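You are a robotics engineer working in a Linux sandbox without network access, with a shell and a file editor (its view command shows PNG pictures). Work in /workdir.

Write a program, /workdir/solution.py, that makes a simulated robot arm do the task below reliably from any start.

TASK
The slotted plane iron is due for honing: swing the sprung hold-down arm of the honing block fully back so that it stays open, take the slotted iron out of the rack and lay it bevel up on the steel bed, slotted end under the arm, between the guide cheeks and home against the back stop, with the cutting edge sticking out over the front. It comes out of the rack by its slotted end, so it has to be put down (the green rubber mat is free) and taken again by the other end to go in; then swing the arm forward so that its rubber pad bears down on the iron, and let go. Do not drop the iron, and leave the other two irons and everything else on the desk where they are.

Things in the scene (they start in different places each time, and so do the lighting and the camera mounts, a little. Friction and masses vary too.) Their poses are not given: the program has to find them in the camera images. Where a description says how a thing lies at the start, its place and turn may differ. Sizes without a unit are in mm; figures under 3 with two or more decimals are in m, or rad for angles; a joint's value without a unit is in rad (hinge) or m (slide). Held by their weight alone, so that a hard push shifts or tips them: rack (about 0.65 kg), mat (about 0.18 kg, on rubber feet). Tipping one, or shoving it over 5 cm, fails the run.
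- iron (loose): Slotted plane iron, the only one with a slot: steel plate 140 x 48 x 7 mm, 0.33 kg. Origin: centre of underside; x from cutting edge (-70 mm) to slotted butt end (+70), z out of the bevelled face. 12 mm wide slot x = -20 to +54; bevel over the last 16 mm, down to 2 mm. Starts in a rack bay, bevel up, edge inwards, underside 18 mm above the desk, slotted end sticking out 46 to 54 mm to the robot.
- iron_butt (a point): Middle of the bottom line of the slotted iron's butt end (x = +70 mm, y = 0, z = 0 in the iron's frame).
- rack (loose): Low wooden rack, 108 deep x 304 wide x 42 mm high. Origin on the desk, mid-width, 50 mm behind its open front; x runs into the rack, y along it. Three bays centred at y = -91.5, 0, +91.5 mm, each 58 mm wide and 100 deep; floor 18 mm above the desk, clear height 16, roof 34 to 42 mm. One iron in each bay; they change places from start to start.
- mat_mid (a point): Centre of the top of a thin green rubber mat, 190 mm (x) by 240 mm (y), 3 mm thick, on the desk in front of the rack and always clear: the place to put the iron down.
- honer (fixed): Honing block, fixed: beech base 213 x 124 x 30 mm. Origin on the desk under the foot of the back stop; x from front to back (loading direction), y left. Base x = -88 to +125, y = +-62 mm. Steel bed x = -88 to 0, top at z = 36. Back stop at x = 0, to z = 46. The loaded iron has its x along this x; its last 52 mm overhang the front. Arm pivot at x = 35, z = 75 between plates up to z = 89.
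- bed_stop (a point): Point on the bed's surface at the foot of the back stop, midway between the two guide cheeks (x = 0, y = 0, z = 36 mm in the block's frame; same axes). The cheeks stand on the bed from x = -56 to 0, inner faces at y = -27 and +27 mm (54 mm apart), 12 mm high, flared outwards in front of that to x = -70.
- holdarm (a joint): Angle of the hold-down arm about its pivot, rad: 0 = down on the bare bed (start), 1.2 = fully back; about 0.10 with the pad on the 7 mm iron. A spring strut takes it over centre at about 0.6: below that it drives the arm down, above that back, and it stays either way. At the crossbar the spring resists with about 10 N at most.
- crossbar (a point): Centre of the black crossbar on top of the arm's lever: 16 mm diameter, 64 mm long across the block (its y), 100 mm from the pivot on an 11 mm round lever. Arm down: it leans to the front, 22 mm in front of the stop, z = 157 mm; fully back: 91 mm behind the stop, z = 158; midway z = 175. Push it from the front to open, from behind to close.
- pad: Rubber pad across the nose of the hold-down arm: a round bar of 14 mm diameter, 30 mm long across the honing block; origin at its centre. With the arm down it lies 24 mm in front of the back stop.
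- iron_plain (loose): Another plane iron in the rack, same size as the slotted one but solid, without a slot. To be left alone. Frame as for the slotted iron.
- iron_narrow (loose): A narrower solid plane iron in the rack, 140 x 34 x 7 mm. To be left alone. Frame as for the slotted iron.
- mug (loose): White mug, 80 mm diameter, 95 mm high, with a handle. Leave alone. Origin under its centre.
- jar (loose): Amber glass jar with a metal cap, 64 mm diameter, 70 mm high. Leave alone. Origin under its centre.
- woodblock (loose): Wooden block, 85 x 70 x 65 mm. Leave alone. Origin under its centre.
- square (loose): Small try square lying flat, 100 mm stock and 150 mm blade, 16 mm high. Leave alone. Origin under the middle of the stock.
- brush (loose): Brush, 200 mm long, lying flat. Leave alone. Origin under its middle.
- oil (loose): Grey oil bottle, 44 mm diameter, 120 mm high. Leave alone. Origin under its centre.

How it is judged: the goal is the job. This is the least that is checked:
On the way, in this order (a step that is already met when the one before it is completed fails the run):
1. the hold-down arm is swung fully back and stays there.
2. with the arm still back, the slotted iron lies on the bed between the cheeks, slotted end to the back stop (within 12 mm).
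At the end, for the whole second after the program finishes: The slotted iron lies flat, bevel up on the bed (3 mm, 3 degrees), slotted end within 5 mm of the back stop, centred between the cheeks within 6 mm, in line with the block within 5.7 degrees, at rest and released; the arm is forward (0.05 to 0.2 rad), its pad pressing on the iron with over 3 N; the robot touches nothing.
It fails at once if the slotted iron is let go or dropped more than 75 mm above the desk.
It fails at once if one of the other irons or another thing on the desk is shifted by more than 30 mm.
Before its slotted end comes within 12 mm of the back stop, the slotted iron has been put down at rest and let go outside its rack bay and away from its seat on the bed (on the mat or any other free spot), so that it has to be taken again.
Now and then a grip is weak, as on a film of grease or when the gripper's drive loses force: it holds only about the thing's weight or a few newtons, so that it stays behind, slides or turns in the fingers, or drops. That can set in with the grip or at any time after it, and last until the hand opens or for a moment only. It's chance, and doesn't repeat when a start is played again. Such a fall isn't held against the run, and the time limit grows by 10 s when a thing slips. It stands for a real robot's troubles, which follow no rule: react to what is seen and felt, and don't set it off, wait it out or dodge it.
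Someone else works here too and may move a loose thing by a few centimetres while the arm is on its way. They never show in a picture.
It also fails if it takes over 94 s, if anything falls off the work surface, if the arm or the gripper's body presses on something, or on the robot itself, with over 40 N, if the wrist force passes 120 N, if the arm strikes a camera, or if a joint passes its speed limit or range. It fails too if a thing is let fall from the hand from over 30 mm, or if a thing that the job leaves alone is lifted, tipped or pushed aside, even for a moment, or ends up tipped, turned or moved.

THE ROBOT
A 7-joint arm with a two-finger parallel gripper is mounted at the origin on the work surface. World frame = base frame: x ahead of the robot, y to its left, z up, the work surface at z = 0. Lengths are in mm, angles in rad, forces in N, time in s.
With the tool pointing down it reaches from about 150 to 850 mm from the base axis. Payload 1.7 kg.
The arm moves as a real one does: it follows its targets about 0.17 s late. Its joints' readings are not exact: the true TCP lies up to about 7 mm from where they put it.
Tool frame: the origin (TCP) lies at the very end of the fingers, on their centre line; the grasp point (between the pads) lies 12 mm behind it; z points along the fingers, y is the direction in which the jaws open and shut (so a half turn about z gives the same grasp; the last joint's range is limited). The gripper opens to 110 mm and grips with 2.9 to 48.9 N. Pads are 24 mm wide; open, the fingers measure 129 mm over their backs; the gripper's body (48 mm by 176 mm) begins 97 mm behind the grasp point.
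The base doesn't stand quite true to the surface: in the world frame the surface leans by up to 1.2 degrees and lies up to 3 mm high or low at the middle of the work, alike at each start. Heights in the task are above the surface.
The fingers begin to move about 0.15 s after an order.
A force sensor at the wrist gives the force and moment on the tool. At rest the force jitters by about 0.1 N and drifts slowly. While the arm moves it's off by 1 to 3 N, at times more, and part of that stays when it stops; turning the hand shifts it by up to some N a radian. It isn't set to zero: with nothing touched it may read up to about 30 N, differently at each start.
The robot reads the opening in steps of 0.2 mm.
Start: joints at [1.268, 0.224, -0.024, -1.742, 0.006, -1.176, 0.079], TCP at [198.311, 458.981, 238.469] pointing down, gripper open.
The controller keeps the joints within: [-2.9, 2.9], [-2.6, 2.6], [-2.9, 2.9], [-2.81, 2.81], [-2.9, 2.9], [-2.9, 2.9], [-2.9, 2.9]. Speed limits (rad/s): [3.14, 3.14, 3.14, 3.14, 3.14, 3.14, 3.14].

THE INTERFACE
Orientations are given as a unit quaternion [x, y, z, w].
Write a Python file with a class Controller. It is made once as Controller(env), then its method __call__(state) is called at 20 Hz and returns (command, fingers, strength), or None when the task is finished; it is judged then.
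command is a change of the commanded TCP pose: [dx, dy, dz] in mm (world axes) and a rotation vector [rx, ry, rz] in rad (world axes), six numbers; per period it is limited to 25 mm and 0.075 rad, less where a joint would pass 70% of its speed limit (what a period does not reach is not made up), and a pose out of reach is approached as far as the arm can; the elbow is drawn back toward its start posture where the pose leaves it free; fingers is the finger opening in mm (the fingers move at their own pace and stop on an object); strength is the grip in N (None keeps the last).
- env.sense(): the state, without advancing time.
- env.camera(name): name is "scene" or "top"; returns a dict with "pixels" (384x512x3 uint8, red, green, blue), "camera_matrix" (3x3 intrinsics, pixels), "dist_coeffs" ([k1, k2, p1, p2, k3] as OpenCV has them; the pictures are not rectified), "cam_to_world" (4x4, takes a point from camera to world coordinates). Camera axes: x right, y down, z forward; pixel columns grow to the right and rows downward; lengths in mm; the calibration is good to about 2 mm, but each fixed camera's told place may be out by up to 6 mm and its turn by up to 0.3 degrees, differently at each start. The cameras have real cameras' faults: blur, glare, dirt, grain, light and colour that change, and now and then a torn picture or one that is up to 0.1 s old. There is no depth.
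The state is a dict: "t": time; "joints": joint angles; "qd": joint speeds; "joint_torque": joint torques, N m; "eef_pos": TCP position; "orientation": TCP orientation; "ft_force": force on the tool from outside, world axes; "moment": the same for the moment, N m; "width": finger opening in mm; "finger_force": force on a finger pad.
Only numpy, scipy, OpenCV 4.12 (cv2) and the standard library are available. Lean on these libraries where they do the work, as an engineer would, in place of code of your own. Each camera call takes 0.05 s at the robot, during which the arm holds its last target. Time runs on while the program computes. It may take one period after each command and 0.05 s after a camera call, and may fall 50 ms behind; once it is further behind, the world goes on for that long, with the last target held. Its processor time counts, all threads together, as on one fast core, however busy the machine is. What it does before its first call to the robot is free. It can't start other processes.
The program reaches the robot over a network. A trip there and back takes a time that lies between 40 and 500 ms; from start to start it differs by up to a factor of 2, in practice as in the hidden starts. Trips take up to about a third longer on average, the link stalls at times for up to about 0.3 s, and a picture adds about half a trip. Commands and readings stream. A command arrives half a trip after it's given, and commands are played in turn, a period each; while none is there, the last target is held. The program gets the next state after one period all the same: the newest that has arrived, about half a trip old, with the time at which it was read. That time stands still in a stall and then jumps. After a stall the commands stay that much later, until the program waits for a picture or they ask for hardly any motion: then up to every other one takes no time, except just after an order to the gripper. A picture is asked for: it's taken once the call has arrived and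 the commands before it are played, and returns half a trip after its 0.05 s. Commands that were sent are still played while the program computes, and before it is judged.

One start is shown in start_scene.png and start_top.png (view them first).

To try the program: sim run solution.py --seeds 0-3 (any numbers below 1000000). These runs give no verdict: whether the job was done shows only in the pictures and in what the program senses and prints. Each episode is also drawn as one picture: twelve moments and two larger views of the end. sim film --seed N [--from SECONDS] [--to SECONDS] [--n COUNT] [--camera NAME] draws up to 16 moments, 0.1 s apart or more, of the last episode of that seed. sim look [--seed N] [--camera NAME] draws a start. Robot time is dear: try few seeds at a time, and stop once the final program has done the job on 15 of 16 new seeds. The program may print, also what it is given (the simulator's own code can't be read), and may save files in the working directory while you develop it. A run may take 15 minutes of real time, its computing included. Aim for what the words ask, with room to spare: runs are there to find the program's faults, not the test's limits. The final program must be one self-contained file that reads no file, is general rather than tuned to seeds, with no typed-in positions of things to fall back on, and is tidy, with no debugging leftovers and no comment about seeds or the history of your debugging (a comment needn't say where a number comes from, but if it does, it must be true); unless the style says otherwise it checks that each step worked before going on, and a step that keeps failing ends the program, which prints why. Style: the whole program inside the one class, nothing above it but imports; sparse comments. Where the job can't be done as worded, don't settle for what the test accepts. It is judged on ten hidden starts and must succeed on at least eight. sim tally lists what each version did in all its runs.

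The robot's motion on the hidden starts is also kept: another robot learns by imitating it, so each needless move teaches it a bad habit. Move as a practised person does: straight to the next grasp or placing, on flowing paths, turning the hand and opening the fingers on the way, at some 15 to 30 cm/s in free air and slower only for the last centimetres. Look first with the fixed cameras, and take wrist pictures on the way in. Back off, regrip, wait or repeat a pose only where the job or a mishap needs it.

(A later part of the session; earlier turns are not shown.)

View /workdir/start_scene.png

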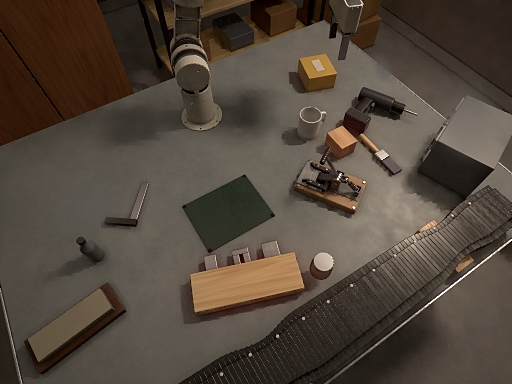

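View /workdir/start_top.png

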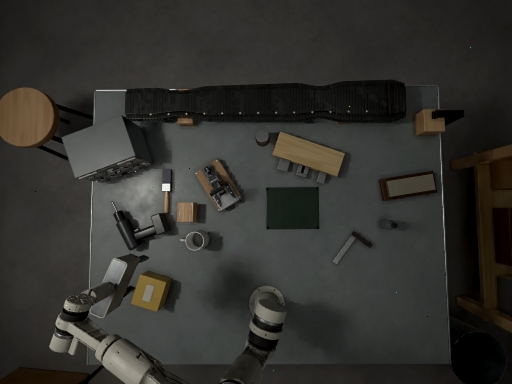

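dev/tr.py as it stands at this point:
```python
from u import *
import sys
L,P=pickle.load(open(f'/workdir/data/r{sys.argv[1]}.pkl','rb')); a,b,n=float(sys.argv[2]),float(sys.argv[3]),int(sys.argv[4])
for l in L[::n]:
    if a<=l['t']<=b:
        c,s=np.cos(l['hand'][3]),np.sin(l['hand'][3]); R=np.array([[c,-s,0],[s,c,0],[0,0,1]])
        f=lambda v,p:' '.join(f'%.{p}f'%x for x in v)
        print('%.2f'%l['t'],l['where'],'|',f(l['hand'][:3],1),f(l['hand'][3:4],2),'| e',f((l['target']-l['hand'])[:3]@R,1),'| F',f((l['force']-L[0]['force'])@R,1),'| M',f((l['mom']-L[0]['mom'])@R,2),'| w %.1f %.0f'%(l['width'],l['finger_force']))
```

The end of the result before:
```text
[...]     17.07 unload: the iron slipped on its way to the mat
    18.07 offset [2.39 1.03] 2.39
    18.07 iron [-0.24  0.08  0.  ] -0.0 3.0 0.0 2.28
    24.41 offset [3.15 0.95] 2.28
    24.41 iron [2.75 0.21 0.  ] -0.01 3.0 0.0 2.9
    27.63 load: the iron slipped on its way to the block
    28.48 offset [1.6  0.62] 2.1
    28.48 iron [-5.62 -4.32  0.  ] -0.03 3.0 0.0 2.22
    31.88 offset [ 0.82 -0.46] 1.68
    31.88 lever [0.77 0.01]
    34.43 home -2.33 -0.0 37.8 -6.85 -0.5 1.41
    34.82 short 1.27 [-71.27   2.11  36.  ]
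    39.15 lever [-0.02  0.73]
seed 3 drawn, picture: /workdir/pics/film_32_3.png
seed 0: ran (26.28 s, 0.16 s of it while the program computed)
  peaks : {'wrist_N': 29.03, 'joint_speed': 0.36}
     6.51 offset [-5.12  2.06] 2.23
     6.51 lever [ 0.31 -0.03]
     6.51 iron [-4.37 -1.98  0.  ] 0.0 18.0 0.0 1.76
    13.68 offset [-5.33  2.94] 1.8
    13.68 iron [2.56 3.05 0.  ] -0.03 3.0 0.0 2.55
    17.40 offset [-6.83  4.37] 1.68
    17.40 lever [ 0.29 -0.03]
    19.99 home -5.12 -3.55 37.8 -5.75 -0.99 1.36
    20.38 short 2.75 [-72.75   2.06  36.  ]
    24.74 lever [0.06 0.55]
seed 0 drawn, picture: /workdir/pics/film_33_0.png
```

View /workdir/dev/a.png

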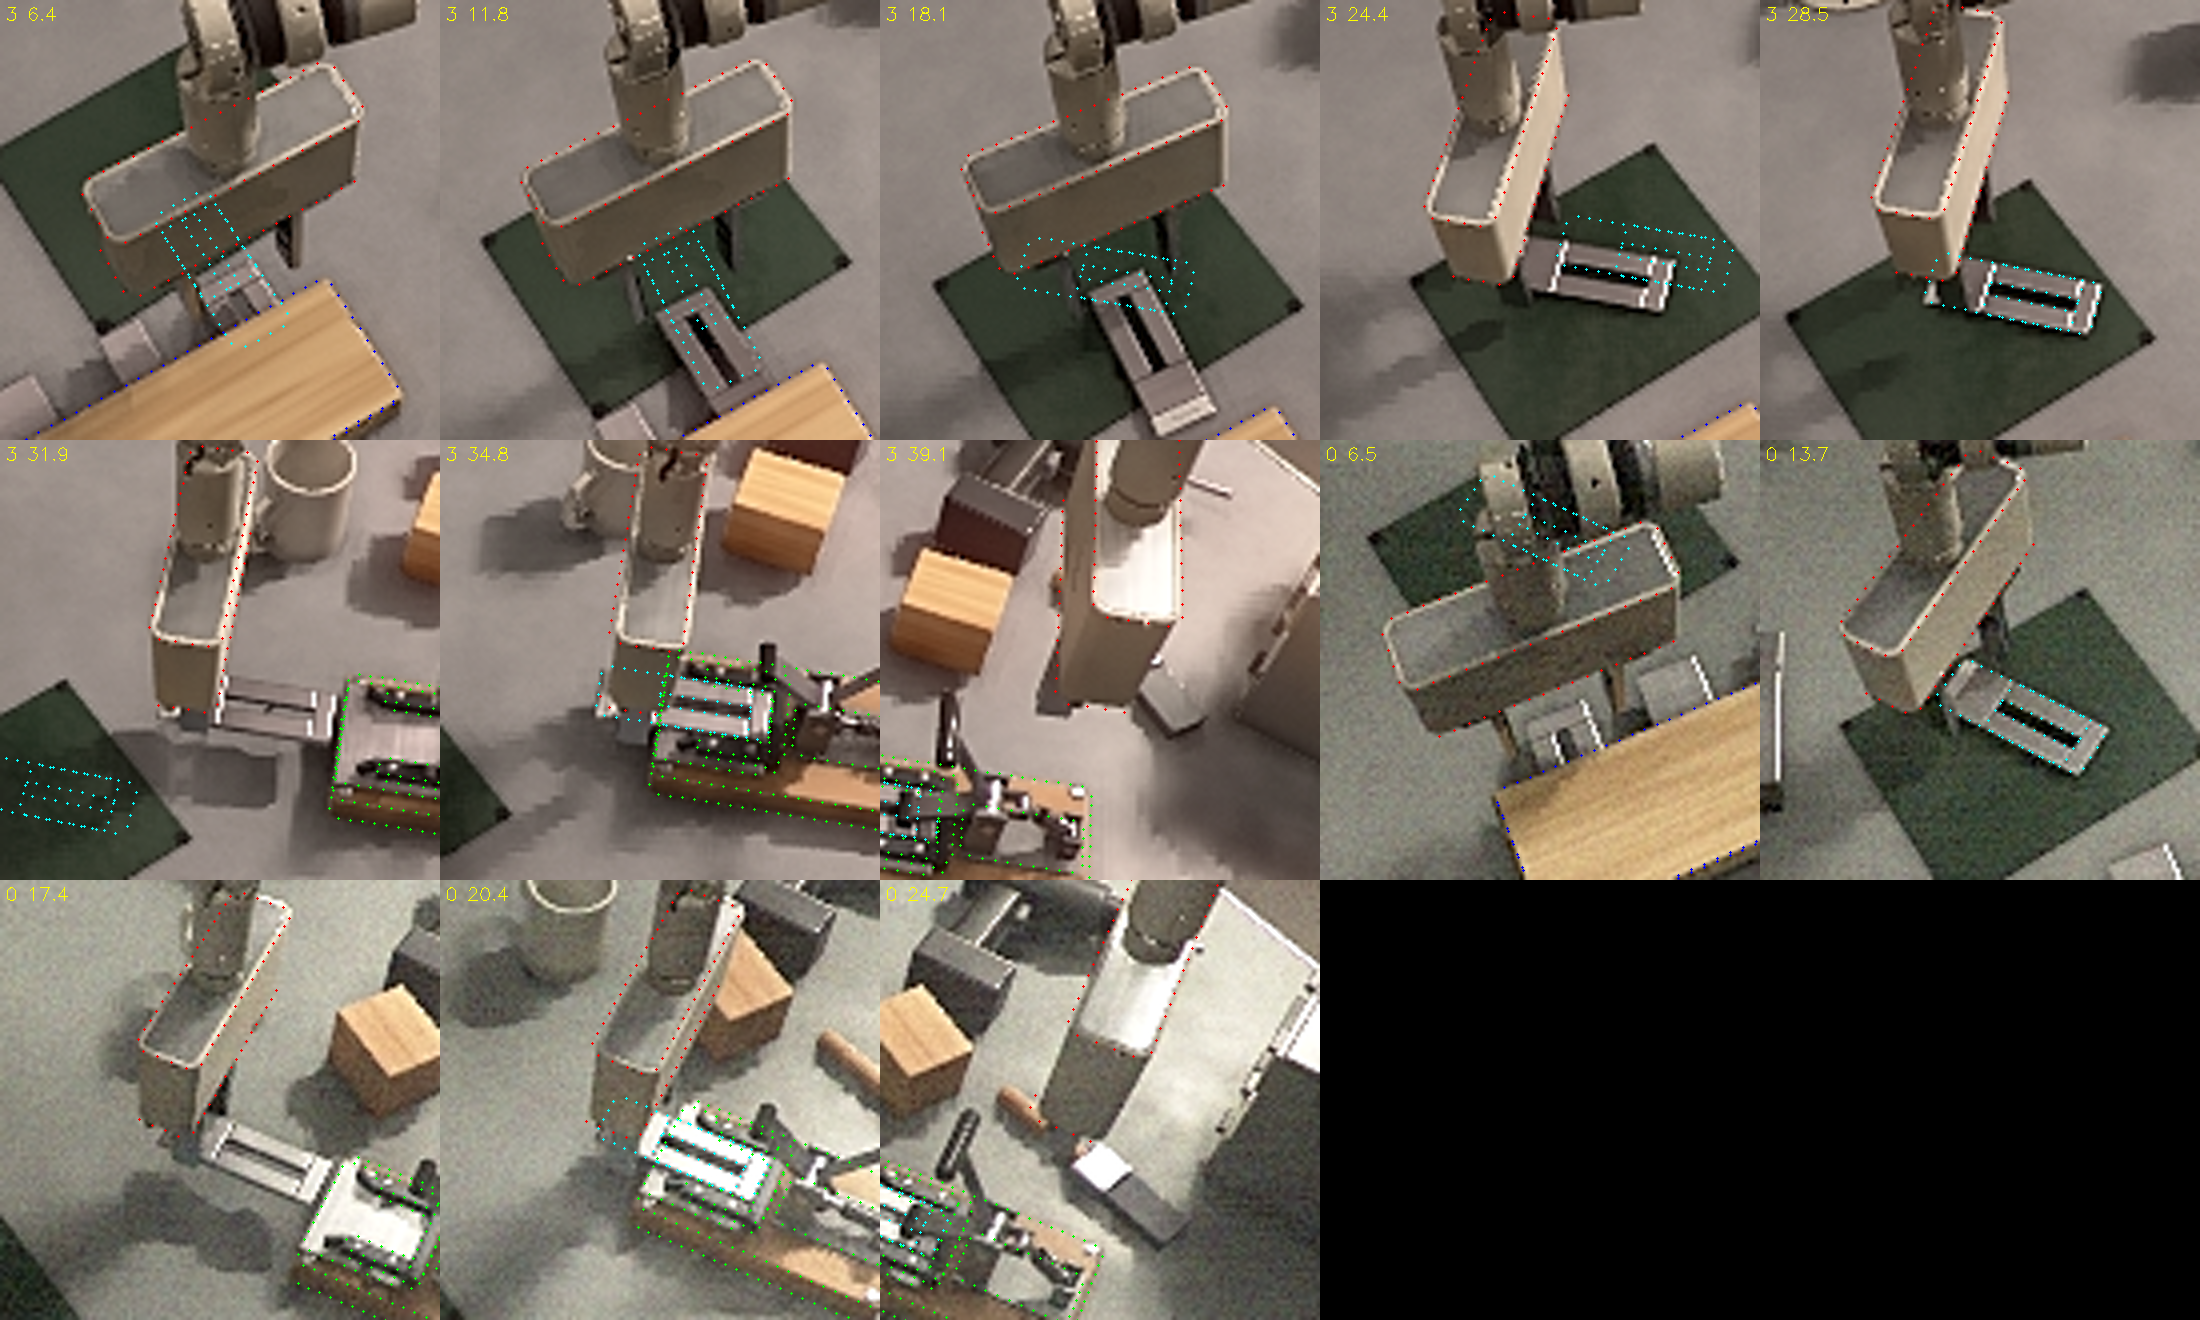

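```bash
cd /workdir/dev; python3 tr.py 3 7.2 10.5 1 | cut -d' ' -f1,3- ; echo; python3 tr.py 3 12.8 17 2| cut -d' ' -f1,3-; echo; python3 tr.py 3 25.2 27.6 1| cut -d' ' -f1,3-; echo; python3 tr.py 0 18.2 20.6 2| cut -d' ' -f1,3-
```

```text
7.20 | 550.2 -139.7 38.9 3.08 | e 1.6 0.0 -17.2 | F 0.2 0.7 -0.4 | M -0.01 -0.00 0.04 | w 71.9 0
7.24 | 549.7 -139.7 36.2 3.08 | e 1.1 0.0 -15.8 | F -0.7 0.2 -0.6 | M -0.00 -0.00 0.03 | w 71.9 0
7.30 | 549.3 -139.7 32.5 3.08 | e 0.7 0.0 -12.9 | F -0.3 0.6 -0.5 | M -0.02 -0.01 0.03 | w 71.9 0
7.32 | 549.2 -139.7 31.5 3.08 | e 0.6 0.0 -12.2 | F 0.4 0.6 -0.1 | M -0.01 0.00 0.04 | w 71.9 0
7.40 | 548.9 -139.6 26.8 3.08 | e 0.3 0.0 -7.5 | F 0.2 0.4 -0.8 | M -0.02 0.01 0.04 | w 71.9 0
7.46 | 548.8 -139.6 24.1 3.08 | e 0.2 0.1 -4.8 | F 0.2 0.3 -0.3 | M -0.01 0.01 0.04 | w 71.9 0
7.51 | 548.6 -139.6 22.5 3.08 | e 0.0 0.1 -3.2 | F -0.6 0.4 -0.6 | M -0.01 0.00 0.04 | w 71.9 0
7.56 | 548.6 -139.6 21.4 3.08 | e -0.0 0.1 -2.1 | F -0.4 0.6 -0.4 | M -0.02 0.01 0.03 | w 71.9 0
7.60 | 548.7 -139.6 20.8 3.08 | e 0.0 -0.0 -1.5 | F 0.0 0.6 0.1 | M -0.01 0.01 0.03 | w 71.9 0
7.65 | 548.7 -139.7 20.3 3.08 | e 0.1 -0.0 -1.0 | F 0.1 0.7 -0.1 | M -0.01 0.01 0.04 | w 71.9 0
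7.70 | 548.8 -139.7 19.9 3.08 | e 0.1 -0.0 -0.6 | F -0.1 0.6 -0.0 | M -0.01 0.01 0.04 | w 71.9 0
7.75 | 548.7 -139.6 19.6 3.08 | e 0.1 0.0 -0.3 | F -0.1 0.4 -0.1 | M -0.01 0.02 0.04 | w 71.9 0
7.81 | 548.7 -139.6 19.3 3.08 | e 0.0 0.0 0.0 | F 0.2 0.9 0.1 | M -0.01 0.00 0.03 | w 67.5 0
7.86 | 548.6 -139.6 19.0 3.08 | e -0.1 0.1 0.3 | F 0.1 0.6 0.0 | M -0.01 0.00 0.03 | w 60.9 0
7.91 | 548.5 -139.6 18.7 3.08 | e -0.2 0.1 0.6 | F 0.1 0.4 0.1 | M -0.01 0.00 0.04 | w 53.2 0
7.95 | 548.3 -139.7 18.6 3.08 | e -0.3 -0.1 0.8 | F 0.1 1.1 1.0 | M 0.01 0.03 0.18 | w 47.5 48
8.00 | 548.4 -139.7 18.6 3.08 | e -0.3 -0.1 0.9 | F -0.2 0.6 -0.7 | M 0.09 0.03 0.02 | w 47.3 48
8.06 | 548.4 -139.7 18.6 3.08 | e -0.3 -0.1 1.4 | F -0.4 0.7 -1.2 | M 0.09 0.03 0.02 | w 47.3 48
8.11 | 548.4 -139.6 18.6 3.08 | e -0.0 -0.0 2.0 | F -0.5 0.8 -1.7 | M 0.09 0.05 -0.00 | w 47.3 48
8.15 | 548.3 -139.6 18.7 3.08 | e 0.9 0.0 2.8 | F -0.4 0.8 -1.9 | M 0.09 0.04 -0.01 | w 47.3 48
8.21 | 548.3 -139.6 18.8 3.08 | e 3.2 0.0 3.4 | F -0.0 1.0 -2.3 | M 0.08 0.02 -0.01 | w 47.3 48
8.26 | 548.3 -139.6 18.9 3.08 | e 7.0 0.0 3.7 | F 0.3 0.5 -2.0 | M 0.08 -0.02 -0.01 | w 47.3 48
8.29 | 548.4 -139.6 19.0 3.08 | e 12.2 0.0 3.8 | F 0.1 0.6 -2.1 | M 0.08 -0.06 -0.01 | w 47.3 48
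8.35 | 548.4 -139.6 19.3 3.08 | e 18.1 0.0 3.5 | F -0.3 0.8 -2.2 | M 0.07 -0.05 -0.01 | w 47.3 48
8.40 | 548.5 -139.6 19.8 3.08 | e 24.3 0.0 3.0 | F -0.2 1.3 -2.1 | M 0.07 0.00 -0.00 | w 47.3 48
8.45 | 548.2 -139.6 20.5 3.08 | e 30.0 0.0 2.3 | F -1.0 0.7 -2.3 | M 0.02 0.07 0.02 | w 47.3 48
8.51 | 546.5 -139.3 21.3 3.08 | e 34.4 0.2 1.5 | F -1.6 0.6 -2.0 | M -0.01 0.09 0.03 | w 47.3 48
8.54 | 544.8 -139.1 21.7 3.08 | e 38.8 0.3 1.1 | F -1.3 0.5 -2.5 | M -0.00 0.08 0.04 | w 47.3 48
8.59 | 541.5 -138.9 22.1 3.08 | e 41.6 0.3 0.7 | F -1.5 0.3 -1.8 | M -0.02 0.10 0.04 | w 47.3 48
8.64 | 537.1 -138.5 22.4 3.08 | e 43.3 0.4 0.4 | F -0.5 -0.1 -2.1 | M 0.00 0.08 0.03 | w 47.3 48
8.71 | 530.0 -137.7 22.5 3.08 | e 42.2 0.7 0.3 | F -1.2 0.3 -2.9 | M 0.01 0.04 0.04 | w 47.3 48
8.76 | 524.3 -136.9 22.6 3.08 | e 42.6 1.1 0.2 | F -0.4 -0.1 -2.5 | M -0.01 0.04 0.03 | w 47.3 48
8.81 | 518.5 -136.4 22.7 3.08 | e 36.8 1.2 0.1 | F -0.2 0.9 -1.8 | M -0.01 0.03 0.04 | w 47.3 48
8.85 | 513.5 -136.1 22.7 3.08 | e 31.8 1.2 0.1 | F 0.0 0.2 -2.3 | M 0.00 0.02 0.04 | w 47.3 48
8.91 | 506.5 -135.8 22.8 3.08 | e 24.8 1.1 -0.0 | F -1.1 1.1 -3.0 | M 0.00 0.03 0.04 | w 47.3 48
8.95 | 501.5 -135.6 22.9 3.08 | e 19.8 1.0 -0.1 | F -1.0 0.6 -2.2 | M -0.00 0.04 0.04 | w 47.3 48
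8.99 | 496.5 -135.3 22.9 3.08 | e 14.7 1.0 -0.1 | F -1.9 1.0 -2.1 | M -0.01 0.02 0.04 | w 47.3 48
9.04 | 490.7 -135.0 22.9 3.08 | e 8.9 0.9 -0.1 | F -0.1 -1.2 -2.4 | M -0.01 -0.05 0.04 | w 47.3 48
9.10 | 485.8 -134.9 23.0 3.08 | e 4.0 0.7 -0.2 | F -0.5 -0.1 -2.5 | M -0.01 -0.09 0.03 | w 47.3 48
9.16 | 483.6 -134.9 23.1 3.08 | e 1.9 0.6 -0.4 | F -0.3 0.2 -2.1 | M -0.05 -0.04 0.05 | w 47.3 48
9.20 | 483.1 -135.1 23.2 3.08 | e 1.4 0.3 -0.8 | F -0.3 0.2 -2.4 | M -0.05 -0.00 0.06 | w 47.3 48
9.26 | 482.7 -135.5 23.2 3.08 | e 1.0 -0.0 -1.7 | F -0.1 -0.1 -2.3 | M -0.08 -0.00 0.07 | w 47.3 48
9.31 | 482.4 -135.9 23.1 3.08 | e 0.7 -0.5 -3.0 | F 0.2 1.1 -1.9 | M 0.01 0.05 0.07 | w 47.7 14
9.35 | 482.2 -136.1 23.0 3.08 | e 0.5 -0.7 -4.6 | F -0.1 0.2 -1.9 | M -0.06 0.06 0.08 | w 47.8 14
9.41 | 482.2 -136.0 22.9 3.08 | e 0.5 -0.6 -6.2 | F -0.2 0.4 -1.9 | M 0.02 0.05 0.02 | w 47.8 14
9.46 | 482.2 -136.0 22.8 3.08 | e 0.5 -0.6 -7.5 | F 0.1 0.9 -1.7 | M 0.07 -0.02 -0.01 | w 47.8 14
9.51 | 482.3 -136.0 22.4 3.08 | e 0.6 -0.6 -8.3 | F -0.4 0.7 -1.5 | M 0.02 -0.09 0.01 | w 47.8 14
9.55 | 482.4 -136.1 21.8 3.08 | e 0.7 -0.7 -8.8 | F -0.1 1.1 -1.7 | M 0.02 -0.11 0.02 | w 47.8 14
9.61 | 482.5 -136.0 20.6 3.08 | e 0.9 -0.6 -8.6 | F -0.2 0.8 -2.6 | M 0.00 -0.15 0.02 | w 47.8 14
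9.66 | 482.2 -135.8 19.2 3.08 | e 0.5 -0.4 -8.2 | F 0.0 0.5 -2.9 | M -0.02 -0.20 0.03 | w 47.8 14
9.70 | 481.7 -135.7 18.0 3.08 | e -0.0 -0.3 -7.9 | F -0.0 0.8 -3.2 | M -0.01 -0.25 0.04 | w 47.8 14
9.74 | 481.0 -135.6 16.8 3.08 | e -0.7 -0.3 -7.6 | F -0.5 0.8 -2.7 | M -0.01 -0.31 0.03 | w 47.8 14
9.80 | 480.2 -135.5 15.3 3.08 | e -1.5 -0.3 -6.7 | F 0.7 0.1 -3.0 | M -0.02 -0.34 0.03 | w 47.8 14
9.85 | 480.0 -135.6 14.2 3.08 | e -1.7 -0.3 -6.0 | F -0.0 0.9 -2.8 | M -0.01 -0.34 0.05 | w 47.8 14
9.91 | 480.5 -135.6 13.1 3.08 | e -1.3 -0.3 -5.1 | F 0.2 0.5 -2.4 | M -0.01 -0.34 0.03 | w 47.8 14
9.95 | 481.1 -135.7 12.7 3.08 | e -0.6 -0.3 -4.7 | F 0.1 0.6 -2.4 | M -0.01 -0.30 0.04 | w 47.8 14
10.01 | 482.0 -135.7 12.1 3.08 | e 0.3 -0.3 -4.1 | F 0.1 0.6 -2.6 | M 0.00 -0.27 0.04 | w 47.8 14
10.05 | 482.3 -135.7 11.4 3.08 | e 0.6 -0.3 -3.4 | F 0.3 0.0 -2.1 | M 0.00 -0.27 0.03 | w 47.8 14
10.10 | 482.4 -135.7 10.6 3.08 | e 0.7 -0.3 -2.6 | F 0.4 0.2 -1.3 | M 0.02 -0.23 0.03 | w 47.8 14
10.16 | 482.4 -135.7 9.8 3.08 | e 0.7 -0.3 -1.8 | F 0.8 0.5 -0.7 | M 0.01 -0.15 0.03 | w 47.8 14
10.21 | 482.4 -135.7 9.3 3.08 | e 0.7 -0.3 -1.3 | F 0.8 0.5 0.2 | M 0.04 -0.09 0.00 | w 47.5 48
10.26 | 482.4 -135.7 9.0 3.08 | e 0.7 -0.3 -1.0 | F 0.8 1.1 0.7 | M 0.07 -0.06 -0.01 | w 47.3 48
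10.31 | 482.5 -135.7 8.8 3.08 | e 0.7 -0.2 -0.8 | F 1.1 1.2 0.6 | M 0.09 -0.03 -0.01 | w 47.3 48
10.36 | 482.5 -135.6 8.7 3.08 | e 0.7 -0.2 -0.7 | F 0.8 1.2 0.7 | M 0.11 -0.00 -0.02 | w 47.7 23
10.39 | 482.4 -135.5 8.6 3.08 | e 0.7 -0.1 -0.6 | F 0.0 0.2 -0.1 | M -0.01 -0.09 0.03 | w 50.0 0
10.46 | 482.3 -135.2 8.4 3.08 | e 0.6 0.2 -0.2 | F 0.4 0.6 -0.1 | M -0.02 -0.09 0.03 | w 58.5 0
10.50 | 482.3 -135.1 8.3 3.08 | e 0.5 0.3 0.5 | F 0.3 0.4 0.3 | M -0.01 -0.10 0.04 | w 64.8 0

12.81 | 492.3 -135.6 35.1 3.08 | e -1.6 -0.3 -21.2 | F 0.1 0.3 0.4 | M -0.01 -0.10 0.03 | w 71.9 0
12.93 | 493.7 -135.7 27.2 3.08 | e -0.6 -0.3 -17.4 | F -1.1 -0.4 -0.8 | M -0.01 -0.08 0.03 | w 71.9 0
12.99 | 494.1 -135.6 22.5 3.08 | e -0.6 -0.2 -14.9 | F -0.6 0.1 0.1 | M -0.01 -0.10 0.03 | w 71.9 0
13.11 | 494.2 -135.5 15.2 3.08 | e -0.6 -0.0 -8.4 | F 0.2 0.5 -0.4 | M -0.01 -0.10 0.04 | w 71.9 0
13.22 | 494.3 -135.4 10.7 3.08 | e -0.4 -0.0 -3.9 | F 0.4 0.4 -0.1 | M -0.01 -0.10 0.04 | w 71.9 0
13.32 | 494.7 -135.4 8.6 3.08 | e -0.1 -0.0 -1.9 | F 0.4 0.9 0.3 | M -0.02 -0.10 0.03 | w 71.9 0
13.41 | 494.8 -135.4 7.6 3.08 | e 0.1 0.0 -0.8 | F -0.1 0.7 -0.1 | M -0.01 -0.10 0.03 | w 71.9 0
13.52 | 494.9 -135.4 7.1 3.08 | e 0.2 0.0 -0.4 | F -0.0 0.6 -0.1 | M -0.00 -0.10 0.04 | w 70.1 0
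13.62 | 494.9 -135.4 7.1 3.08 | e 0.2 0.0 -0.3 | F -0.0 0.5 -0.2 | M -0.01 -0.10 0.03 | w 57.0 0
13.72 | 494.9 -135.5 7.0 3.08 | e 0.1 -0.0 -0.2 | F 0.2 0.5 0.5 | M 0.06 -0.10 0.02 | w 47.3 48
13.82 | 494.9 -135.5 7.0 3.08 | e 0.1 -0.0 0.5 | F 0.1 0.7 0.6 | M 0.02 -0.10 0.04 | w 47.3 48
13.92 | 494.9 -135.5 7.0 3.08 | e 0.1 -0.0 2.3 | F 0.3 0.4 0.8 | M 0.00 -0.14 0.04 | w 47.3 48
14.02 | 494.9 -135.5 6.9 3.08 | e 0.1 -0.0 4.8 | F -0.3 0.5 2.6 | M 0.03 0.09 0.04 | w 47.3 48
14.12 | 493.9 -135.2 7.1 3.08 | e -0.9 0.2 7.0 | F 0.9 0.2 -1.1 | M 0.03 -0.01 0.01 | w 47.3 48
14.22 | 493.5 -134.9 8.4 3.08 | e -1.2 0.5 8.3 | F 0.5 1.6 -1.0 | M 0.13 -0.18 -0.03 | w 47.3 48
14.32 | 493.8 -134.9 10.4 3.08 | e -1.0 0.5 8.7 | F 0.4 0.4 -1.5 | M 0.03 -0.22 0.02 | w 47.3 48
14.41 | 494.1 -134.8 12.5 3.08 | e 0.5 0.6 8.8 | F 0.1 0.6 -2.2 | M 0.04 -0.21 0.01 | w 47.3 48
14.53 | 494.1 -134.6 15.2 3.08 | e 6.8 0.8 7.3 | F -0.1 -0.2 -3.2 | M 0.03 -0.19 0.02 | w 47.3 48
14.62 | 494.0 -134.7 17.6 3.08 | e 17.8 0.7 5.2 | F -0.5 0.7 -3.4 | M -0.01 -0.18 0.03 | w 47.3 48
14.72 | 492.9 -134.7 19.6 3.08 | e 29.0 0.0 3.4 | F 0.1 0.3 -3.1 | M -0.00 -0.11 0.03 | w 47.3 48
14.82 | 488.0 -134.4 20.8 3.08 | e 35.8 -2.9 3.1 | F -0.6 0.5 -3.2 | M -0.01 -0.04 0.03 | w 47.3 48
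14.93 | 477.7 -134.0 21.7 3.08 | e 36.5 -8.2 3.8 | F 0.5 1.0 -3.5 | M -0.01 -0.13 0.04 | w 47.3 48
14.93 | 476.6 -133.9 21.7 3.08 | e 40.9 -11.0 4.6 | F 0.8 1.1 -2.9 | M -0.01 -0.13 0.03 | w 47.3 48
14.93 | 476.6 -133.9 21.7 3.08 | e 40.9 -11.0 4.6 | F 0.8 1.1 -2.9 | M -0.01 -0.13 0.03 | w 47.3 48
15.22 | 449.1 -127.5 24.6 3.05 | e 13.2 -6.1 1.8 | F 1.1 0.3 -3.1 | M -0.03 -0.22 0.03 | w 47.3 48
15.32 | 447.6 -126.1 25.1 3.04 | e 11.5 -4.7 1.3 | F -0.5 0.7 -3.7 | M 0.02 -0.04 0.04 | w 47.3 48
15.41 | 442.0 -123.1 25.6 3.02 | e 5.8 -2.2 0.7 | F -0.2 -0.9 -3.6 | M -0.03 -0.18 0.03 | w 47.3 48
15.51 | 437.6 -121.0 26.1 3.02 | e 1.1 -0.5 -0.2 | F -0.2 0.2 -3.5 | M -0.02 -0.20 0.04 | w 47.3 48
15.62 | 437.3 -120.4 26.5 3.01 | e 0.7 -0.0 -2.6 | F -0.5 0.3 -3.2 | M -0.02 -0.14 0.04 | w 47.3 48
15.72 | 437.0 -120.4 26.4 3.01 | e 0.5 -0.0 -6.4 | F -0.5 0.6 -3.5 | M -0.01 -0.13 0.04 | w 47.3 48
15.82 | 436.7 -120.3 26.4 3.01 | e 0.1 -0.0 -10.3 | F -0.3 0.7 -3.5 | M 0.00 -0.15 0.04 | w 47.8 14
15.93 | 436.6 -120.3 26.3 3.01 | e 0.0 -0.0 -13.2 | F -0.3 0.6 -3.6 | M -0.00 -0.15 0.04 | w 47.8 14
16.02 | 437.0 -120.3 26.0 3.01 | e 0.4 0.0 -15.2 | F -0.2 0.9 -3.2 | M -0.02 -0.14 0.03 | w 47.8 14
16.12 | 437.3 -120.3 24.1 3.01 | e 0.7 0.1 -15.3 | F 0.4 0.3 -3.8 | M -0.01 -0.13 0.04 | w 47.8 14
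16.23 | 437.0 -120.3 20.0 3.01 | e 0.4 0.1 -13.0 | F -0.9 0.8 -2.7 | M -0.01 -0.14 0.03 | w 47.8 14
16.32 | 436.6 -120.2 16.1 3.01 | e 0.1 0.0 -10.1 | F -0.1 0.7 -3.5 | M -0.01 -0.14 0.03 | w 47.8 14
16.43 | 436.5 -120.3 13.0 3.01 | e -0.0 0.0 -7.2 | F 0.8 0.8 -3.5 | M -0.01 -0.15 0.04 | w 47.8 14
16.52 | 436.6 -120.3 10.9 3.01 | e 0.0 0.0 -5.1 | F 0.3 0.7 -3.5 | M -0.01 -0.14 0.04 | w 47.8 14
16.62 | 436.7 -120.3 8.7 3.01 | e 0.1 0.0 -2.9 | F 0.1 0.2 -3.1 | M -0.01 -0.13 0.03 | w 47.8 14
16.72 | 436.6 -120.3 7.3 3.01 | e 0.0 0.0 -1.5 | F -0.1 0.7 -2.7 | M -0.00 -0.13 0.04 | w 47.8 14
16.82 | 436.6 -120.3 6.4 3.01 | e -0.0 -0.0 -0.6 | F 0.8 0.3 -1.8 | M -0.02 -0.19 0.04 | w 47.3 48
16.93 | 436.5 -120.3 6.1 3.01 | e -0.0 -0.0 -0.3 | F 1.4 -0.0 -1.0 | M -0.01 -0.22 0.05 | w 47.3 48

25.24 | 376.5 -147.4 7.9 0.78 | e -0.1 0.0 -3.6 | F 0.1 0.2 -0.3 | M 0.01 -0.01 0.04 | w 71.9 0
25.28 | 376.5 -147.4 6.8 0.78 | e -0.0 -0.0 -2.5 | F -0.0 -0.2 -0.3 | M 0.01 -0.01 0.05 | w 71.9 0
25.34 | 376.4 -147.4 5.7 0.78 | e 0.0 -0.1 -1.4 | F -0.7 0.1 -0.0 | M 0.00 -0.00 0.06 | w 71.9 0
25.39 | 376.4 -147.4 5.1 0.78 | e 0.1 -0.1 -0.8 | F -0.3 0.0 -0.0 | M 0.00 0.00 0.05 | w 71.9 0
25.44 | 376.4 -147.4 4.7 0.78 | e 0.0 -0.0 -0.4 | F -0.5 0.1 0.2 | M 0.00 -0.00 0.05 | w 71.9 0
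25.48 | 376.4 -147.4 4.5 0.78 | e 0.1 -0.0 -0.2 | F -0.9 -0.3 0.1 | M 0.00 -0.01 0.05 | w 71.8 0
25.53 | 376.4 -147.4 4.2 0.78 | e 0.1 -0.1 0.1 | F -0.6 -0.2 -0.2 | M 0.01 -0.01 0.05 | w 67.5 0
25.58 | 376.3 -147.4 4.0 0.78 | e 0.2 -0.2 0.3 | F -0.7 0.3 -0.1 | M 0.01 -0.01 0.04 | w 60.9 0
25.64 | 376.2 -147.4 3.8 0.78 | e 0.2 -0.2 0.5 | F -0.5 0.0 -0.2 | M 0.01 -0.01 0.05 | w 51.9 0
25.69 | 376.1 -147.3 3.8 0.78 | e 0.2 -0.3 0.6 | F -0.6 -0.3 -0.0 | M -0.05 -0.06 0.07 | w 47.5 48
25.74 | 376.1 -147.3 3.8 0.78 | e 0.2 -0.3 1.1 | F -0.7 0.1 -1.9 | M 0.01 0.03 0.05 | w 47.3 48
25.78 | 376.1 -147.3 3.8 0.78 | e 0.2 -0.3 2.3 | F -0.7 -0.0 -1.8 | M 0.00 0.03 0.04 | w 47.3 48
25.83 | 376.1 -147.3 3.9 0.78 | e 0.2 -0.4 4.2 | F -0.8 0.1 -2.0 | M 0.02 0.05 0.05 | w 47.3 48
25.88 | 376.1 -147.3 4.0 0.78 | e 0.2 -0.3 6.7 | F -0.9 0.0 -2.0 | M 0.02 0.07 0.05 | w 47.5 44
25.93 | 376.2 -147.3 4.1 0.78 | e 0.4 -0.1 9.6 | F -1.0 -0.0 -2.2 | M 0.05 0.08 0.06 | w 47.5 42
25.98 | 376.3 -147.4 4.4 0.78 | e 1.6 0.7 12.3 | F -1.1 0.2 -3.0 | M 0.10 0.10 0.08 | w 47.5 41
26.04 | 376.5 -147.4 5.3 0.78 | e 4.3 2.5 14.3 | F -0.4 -0.0 -2.9 | M 0.06 -0.02 0.07 | w 47.5 41
26.09 | 376.3 -147.2 6.6 0.78 | e 9.0 5.0 15.7 | F 0.4 0.9 -3.7 | M -0.01 -0.10 0.05 | w 47.5 41
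26.14 | 376.0 -147.1 8.4 0.78 | e 15.4 8.3 16.4 | F 0.7 -0.1 -2.5 | M -0.05 -0.12 0.01 | w 47.5 41
26.18 | 375.7 -147.0 10.4 0.78 | e 22.8 12.4 16.8 | F 0.6 -0.3 -2.5 | M -0.05 -0.09 0.02 | w 47.5 41
26.23 | 375.8 -146.6 13.1 0.78 | e 29.9 16.6 16.5 | F -1.3 -0.6 -2.2 | M -0.11 0.19 -0.01 | w 47.3 41
26.29 | 376.5 -144.6 16.4 0.78 | e 35.6 20.1 15.6 | F -1.2 -1.1 -2.3 | M -0.13 0.24 -0.01 | w 47.3 41
26.34 | 377.6 -141.3 19.2 0.78 | e 39.9 23.0 15.2 | F -2.5 -2.2 -2.7 | M -0.13 0.24 -0.01 | w 47.3 41
26.38 | 378.6 -138.2 21.1 0.78 | e 44.5 25.9 15.7 | F -2.1 -2.5 -2.6 | M -0.14 0.24 -0.01 | w 47.3 41
26.44 | 381.0 -130.1 24.6 0.78 | e 44.7 26.2 14.6 | F -1.0 -1.0 -2.3 | M -0.12 0.21 -0.01 | w 47.1 41
26.49 | 383.0 -122.7 27.1 0.78 | e 45.7 26.8 14.1 | F -2.0 -0.5 -2.1 | M -0.12 0.19 -0.00 | w 47.1 41
26.54 | 385.2 -114.8 29.5 0.78 | e 46.4 27.2 13.2 | F -2.2 0.3 -1.6 | M -0.11 0.19 -0.00 | w 46.9 41
26.57 | 386.6 -109.4 31.1 0.78 | e 49.4 28.9 12.6 | F -2.6 -0.3 -0.8 | M -0.12 0.17 -0.00 | w 46.9 41
26.64 | 389.5 -98.2 34.3 0.78 | e 39.4 22.9 9.5 | F -1.1 0.2 0.4 | M 0.02 0.02 0.04 | w 38.6 0
26.69 | 392.2 -89.8 36.8 0.78 | e 31.7 18.8 7.5 | F -0.1 -0.3 -0.3 | M -0.00 -0.01 0.05 | w 32.9 0
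26.73 | 394.3 -82.8 38.7 0.78 | e 25.2 15.3 6.7 | F -1.6 -0.3 0.7 | M -0.00 -0.01 0.05 | w 31.3 0
26.79 | 397.0 -72.9 40.9 0.78 | e 16.3 10.2 6.4 | F 0.5 -0.6 -0.5 | M 0.03 -0.02 0.04 | w 30.4 0
26.84 | 399.1 -65.3 42.4 0.78 | e 9.5 6.3 7.4 | F 0.7 0.5 0.5 | M 0.04 -0.07 0.05 | w 30.2 0
26.88 | 400.1 -61.6 43.1 0.79 | e 6.2 4.3 9.5 | F 0.4 0.2 -0.1 | M 0.04 -0.07 0.05 | w 30.0 0
26.94 | 401.0 -57.2 44.1 0.79 | e 2.4 1.9 11.0 | F 0.4 0.4 -0.6 | M 0.03 -0.05 0.05 | w 30.0 0
26.99 | 401.1 -55.8 44.9 0.79 | e 1.4 0.9 12.1 | F -0.2 -0.5 -0.6 | M 0.03 -0.02 0.05 | w 30.0 0
27.03 | 401.0 -55.4 45.9 0.78 | e 1.2 0.5 12.2 | F -0.7 -0.5 -0.5 | M 0.01 -0.02 0.05 | w 30.0 0
27.07 | 400.9 -55.1 47.3 0.78 | e 1.1 0.3 11.3 | F -1.1 -0.0 -0.7 | M 0.01 -0.00 0.05 | w 30.0 0
27.13 | 401.0 -55.0 49.7 0.78 | e 0.9 0.3 9.0 | F -1.1 0.3 -0.4 | M 0.01 0.00 0.05 | w 30.0 0
27.19 | 401.2 -54.9 52.4 0.78 | e 0.7 0.4 6.3 | F -1.2 0.2 -0.7 | M -0.00 -0.01 0.05 | w 30.0 0
27.24 | 401.5 -54.7 54.6 0.78 | e 0.4 0.4 4.1 | F -0.3 0.7 -0.7 | M 0.01 -0.00 0.05 | w 30.0 0
27.29 | 401.7 -54.4 56.3 0.78 | e 0.0 0.4 2.4 | F -0.2 0.7 -0.4 | M 0.00 -0.01 0.05 | w 30.0 0
27.33 | 401.8 -54.2 57.3 0.78 | e -0.2 0.3 1.4 | F -0.6 0.2 -0.2 | M 0.01 -0.01 0.05 | w 30.0 0
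27.38 | 401.8 -53.9 58.0 0.78 | e -0.4 0.1 0.7 | F -0.4 0.1 0.1 | M 0.02 -0.01 0.05 | w 30.0 0
27.44 | 401.7 -53.8 58.4 0.78 | e -0.4 -0.0 0.3 | F -0.6 -0.0 -0.5 | M 0.01 -0.00 0.05 | w 30.2 0
27.49 | 401.7 -53.8 58.6 0.78 | e -0.4 -0.0 0.1 | F -0.6 0.1 -0.4 | M 0.01 -0.00 0.05 | w 34.4 0
27.54 | 401.8 -53.9 58.7 0.78 | e -0.4 0.0 0.0 | F -0.8 0.2 -0.8 | M 0.01 -0.01 0.05 | w 41.2 0
27.59 | 401.9 -53.9 58.7 0.78 | e -0.5 0.1 -0.0 | F -0.6 -0.2 -0.7 | M 0.00 -0.01 0.05 | w 48.8 0

18.24 | 410.4 176.6 40.3 0.50 | e 17.3 0.1 -0.4 | F -3.9 -2.0 -4.1 | M 0.20 0.23 0.12 | w 47.3 48
18.34 | 416.0 179.6 40.1 0.50 | e 17.5 0.1 -0.2 | F -2.7 -1.5 -2.6 | M 0.19 0.22 0.12 | w 47.3 48
18.38 | 417.8 180.6 40.0 0.50 | e 22.0 0.1 -0.2 | F -2.8 -2.4 -2.1 | M -0.12 0.47 -0.04 | w 47.3 48
18.54 | 424.3 183.2 38.9 0.49 | e 21.5 0.9 0.9 | F -3.1 -3.5 -2.9 | M -0.32 0.20 -0.13 | w 47.3 48
18.64 | 431.9 187.1 40.1 0.49 | e 19.4 1.1 -0.3 | F -2.8 -3.6 -3.3 | M -0.43 0.30 -0.15 | w 47.3 48
18.74 | 436.0 189.3 40.1 0.49 | e 18.1 1.0 -1.2 | F -3.7 -5.1 -2.4 | M -0.53 0.40 -0.18 | w 47.3 48
18.84 | 441.2 192.1 40.0 0.49 | e 14.1 0.9 -1.6 | F -3.6 -4.5 -3.6 | M -0.72 0.41 -0.24 | w 47.3 48
18.93 | 446.5 194.9 39.9 0.49 | e 10.5 0.7 -1.7 | F -2.7 -6.0 -3.9 | M -0.86 0.41 -0.26 | w 47.3 48
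19.04 | 450.7 197.1 39.2 0.49 | e 8.3 0.4 -1.2 | F -4.0 -6.7 -3.0 | M -0.91 0.41 -0.26 | w 47.3 48
19.14 | 452.6 198.1 38.7 0.49 | e 8.6 0.1 -0.7 | F -4.2 -6.6 -3.0 | M -0.85 0.44 -0.23 | w 47.3 48
19.24 | 454.9 199.3 38.3 0.49 | e 8.5 -0.3 -0.4 | F -4.2 -5.9 -3.0 | M -0.86 0.46 -0.22 | w 47.3 48
19.34 | 457.1 200.4 38.1 0.49 | e 8.5 -0.6 -0.3 | F -3.9 -6.5 -4.1 | M -0.84 0.45 -0.20 | w 47.3 48
19.43 | 459.2 201.5 38.0 0.50 | e 8.7 -0.9 -0.2 | F -3.8 -5.9 -3.2 | M -0.81 0.45 -0.19 | w 47.3 48
19.53 | 461.5 202.6 37.9 0.50 | e 8.5 -1.3 -0.1 | F -4.0 -5.8 -3.3 | M -0.73 0.43 -0.15 | w 47.3 48
19.64 | 464.0 203.9 37.9 0.50 | e 7.5 -1.6 -0.1 | F -3.2 -4.7 -3.2 | M -0.61 0.40 -0.09 | w 47.3 48
19.74 | 466.3 205.1 37.8 0.50 | e 5.5 -1.8 -0.0 | F -3.7 -4.3 -3.1 | M -0.44 0.36 -0.04 | w 47.3 48
19.83 | 468.4 206.1 37.8 0.50 | e 4.2 -1.8 -0.0 | F -3.5 -3.6 -3.7 | M -0.26 0.31 0.01 | w 47.3 48
19.94 | 468.9 206.3 37.4 0.50 | e 4.7 -1.8 0.4 | F -7.2 -2.3 -2.5 | M 0.04 1.08 0.15 | w 47.3 48
20.04 | 469.0 206.2 37.0 0.50 | e -0.0 -1.7 0.8 | F -9.8 -1.7 -1.8 | M 0.19 1.56 0.26 | w 47.3 48
20.14 | 469.1 206.2 36.7 0.50 | e -0.0 -1.6 1.1 | F -10.6 -1.8 -1.7 | M 0.22 1.74 0.30 | w 47.3 48
20.24 | 469.1 206.1 36.6 0.50 | e -0.0 -1.5 1.2 | F -7.7 -0.8 -2.1 | M 0.35 1.16 0.31 | w 47.3 48
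20.33 | 470.7 206.6 37.0 0.50 | e -1.7 -1.2 0.8 | F -1.9 -1.8 -0.3 | M 0.19 0.03 0.13 | w 52.8 0
20.58 | 470.6 206.1 38.0 0.50 | e -1.3 -0.8 1.0 | F -2.4 -1.7 -0.0 | M 0.20 0.07 0.13 | w 71.8 0
```

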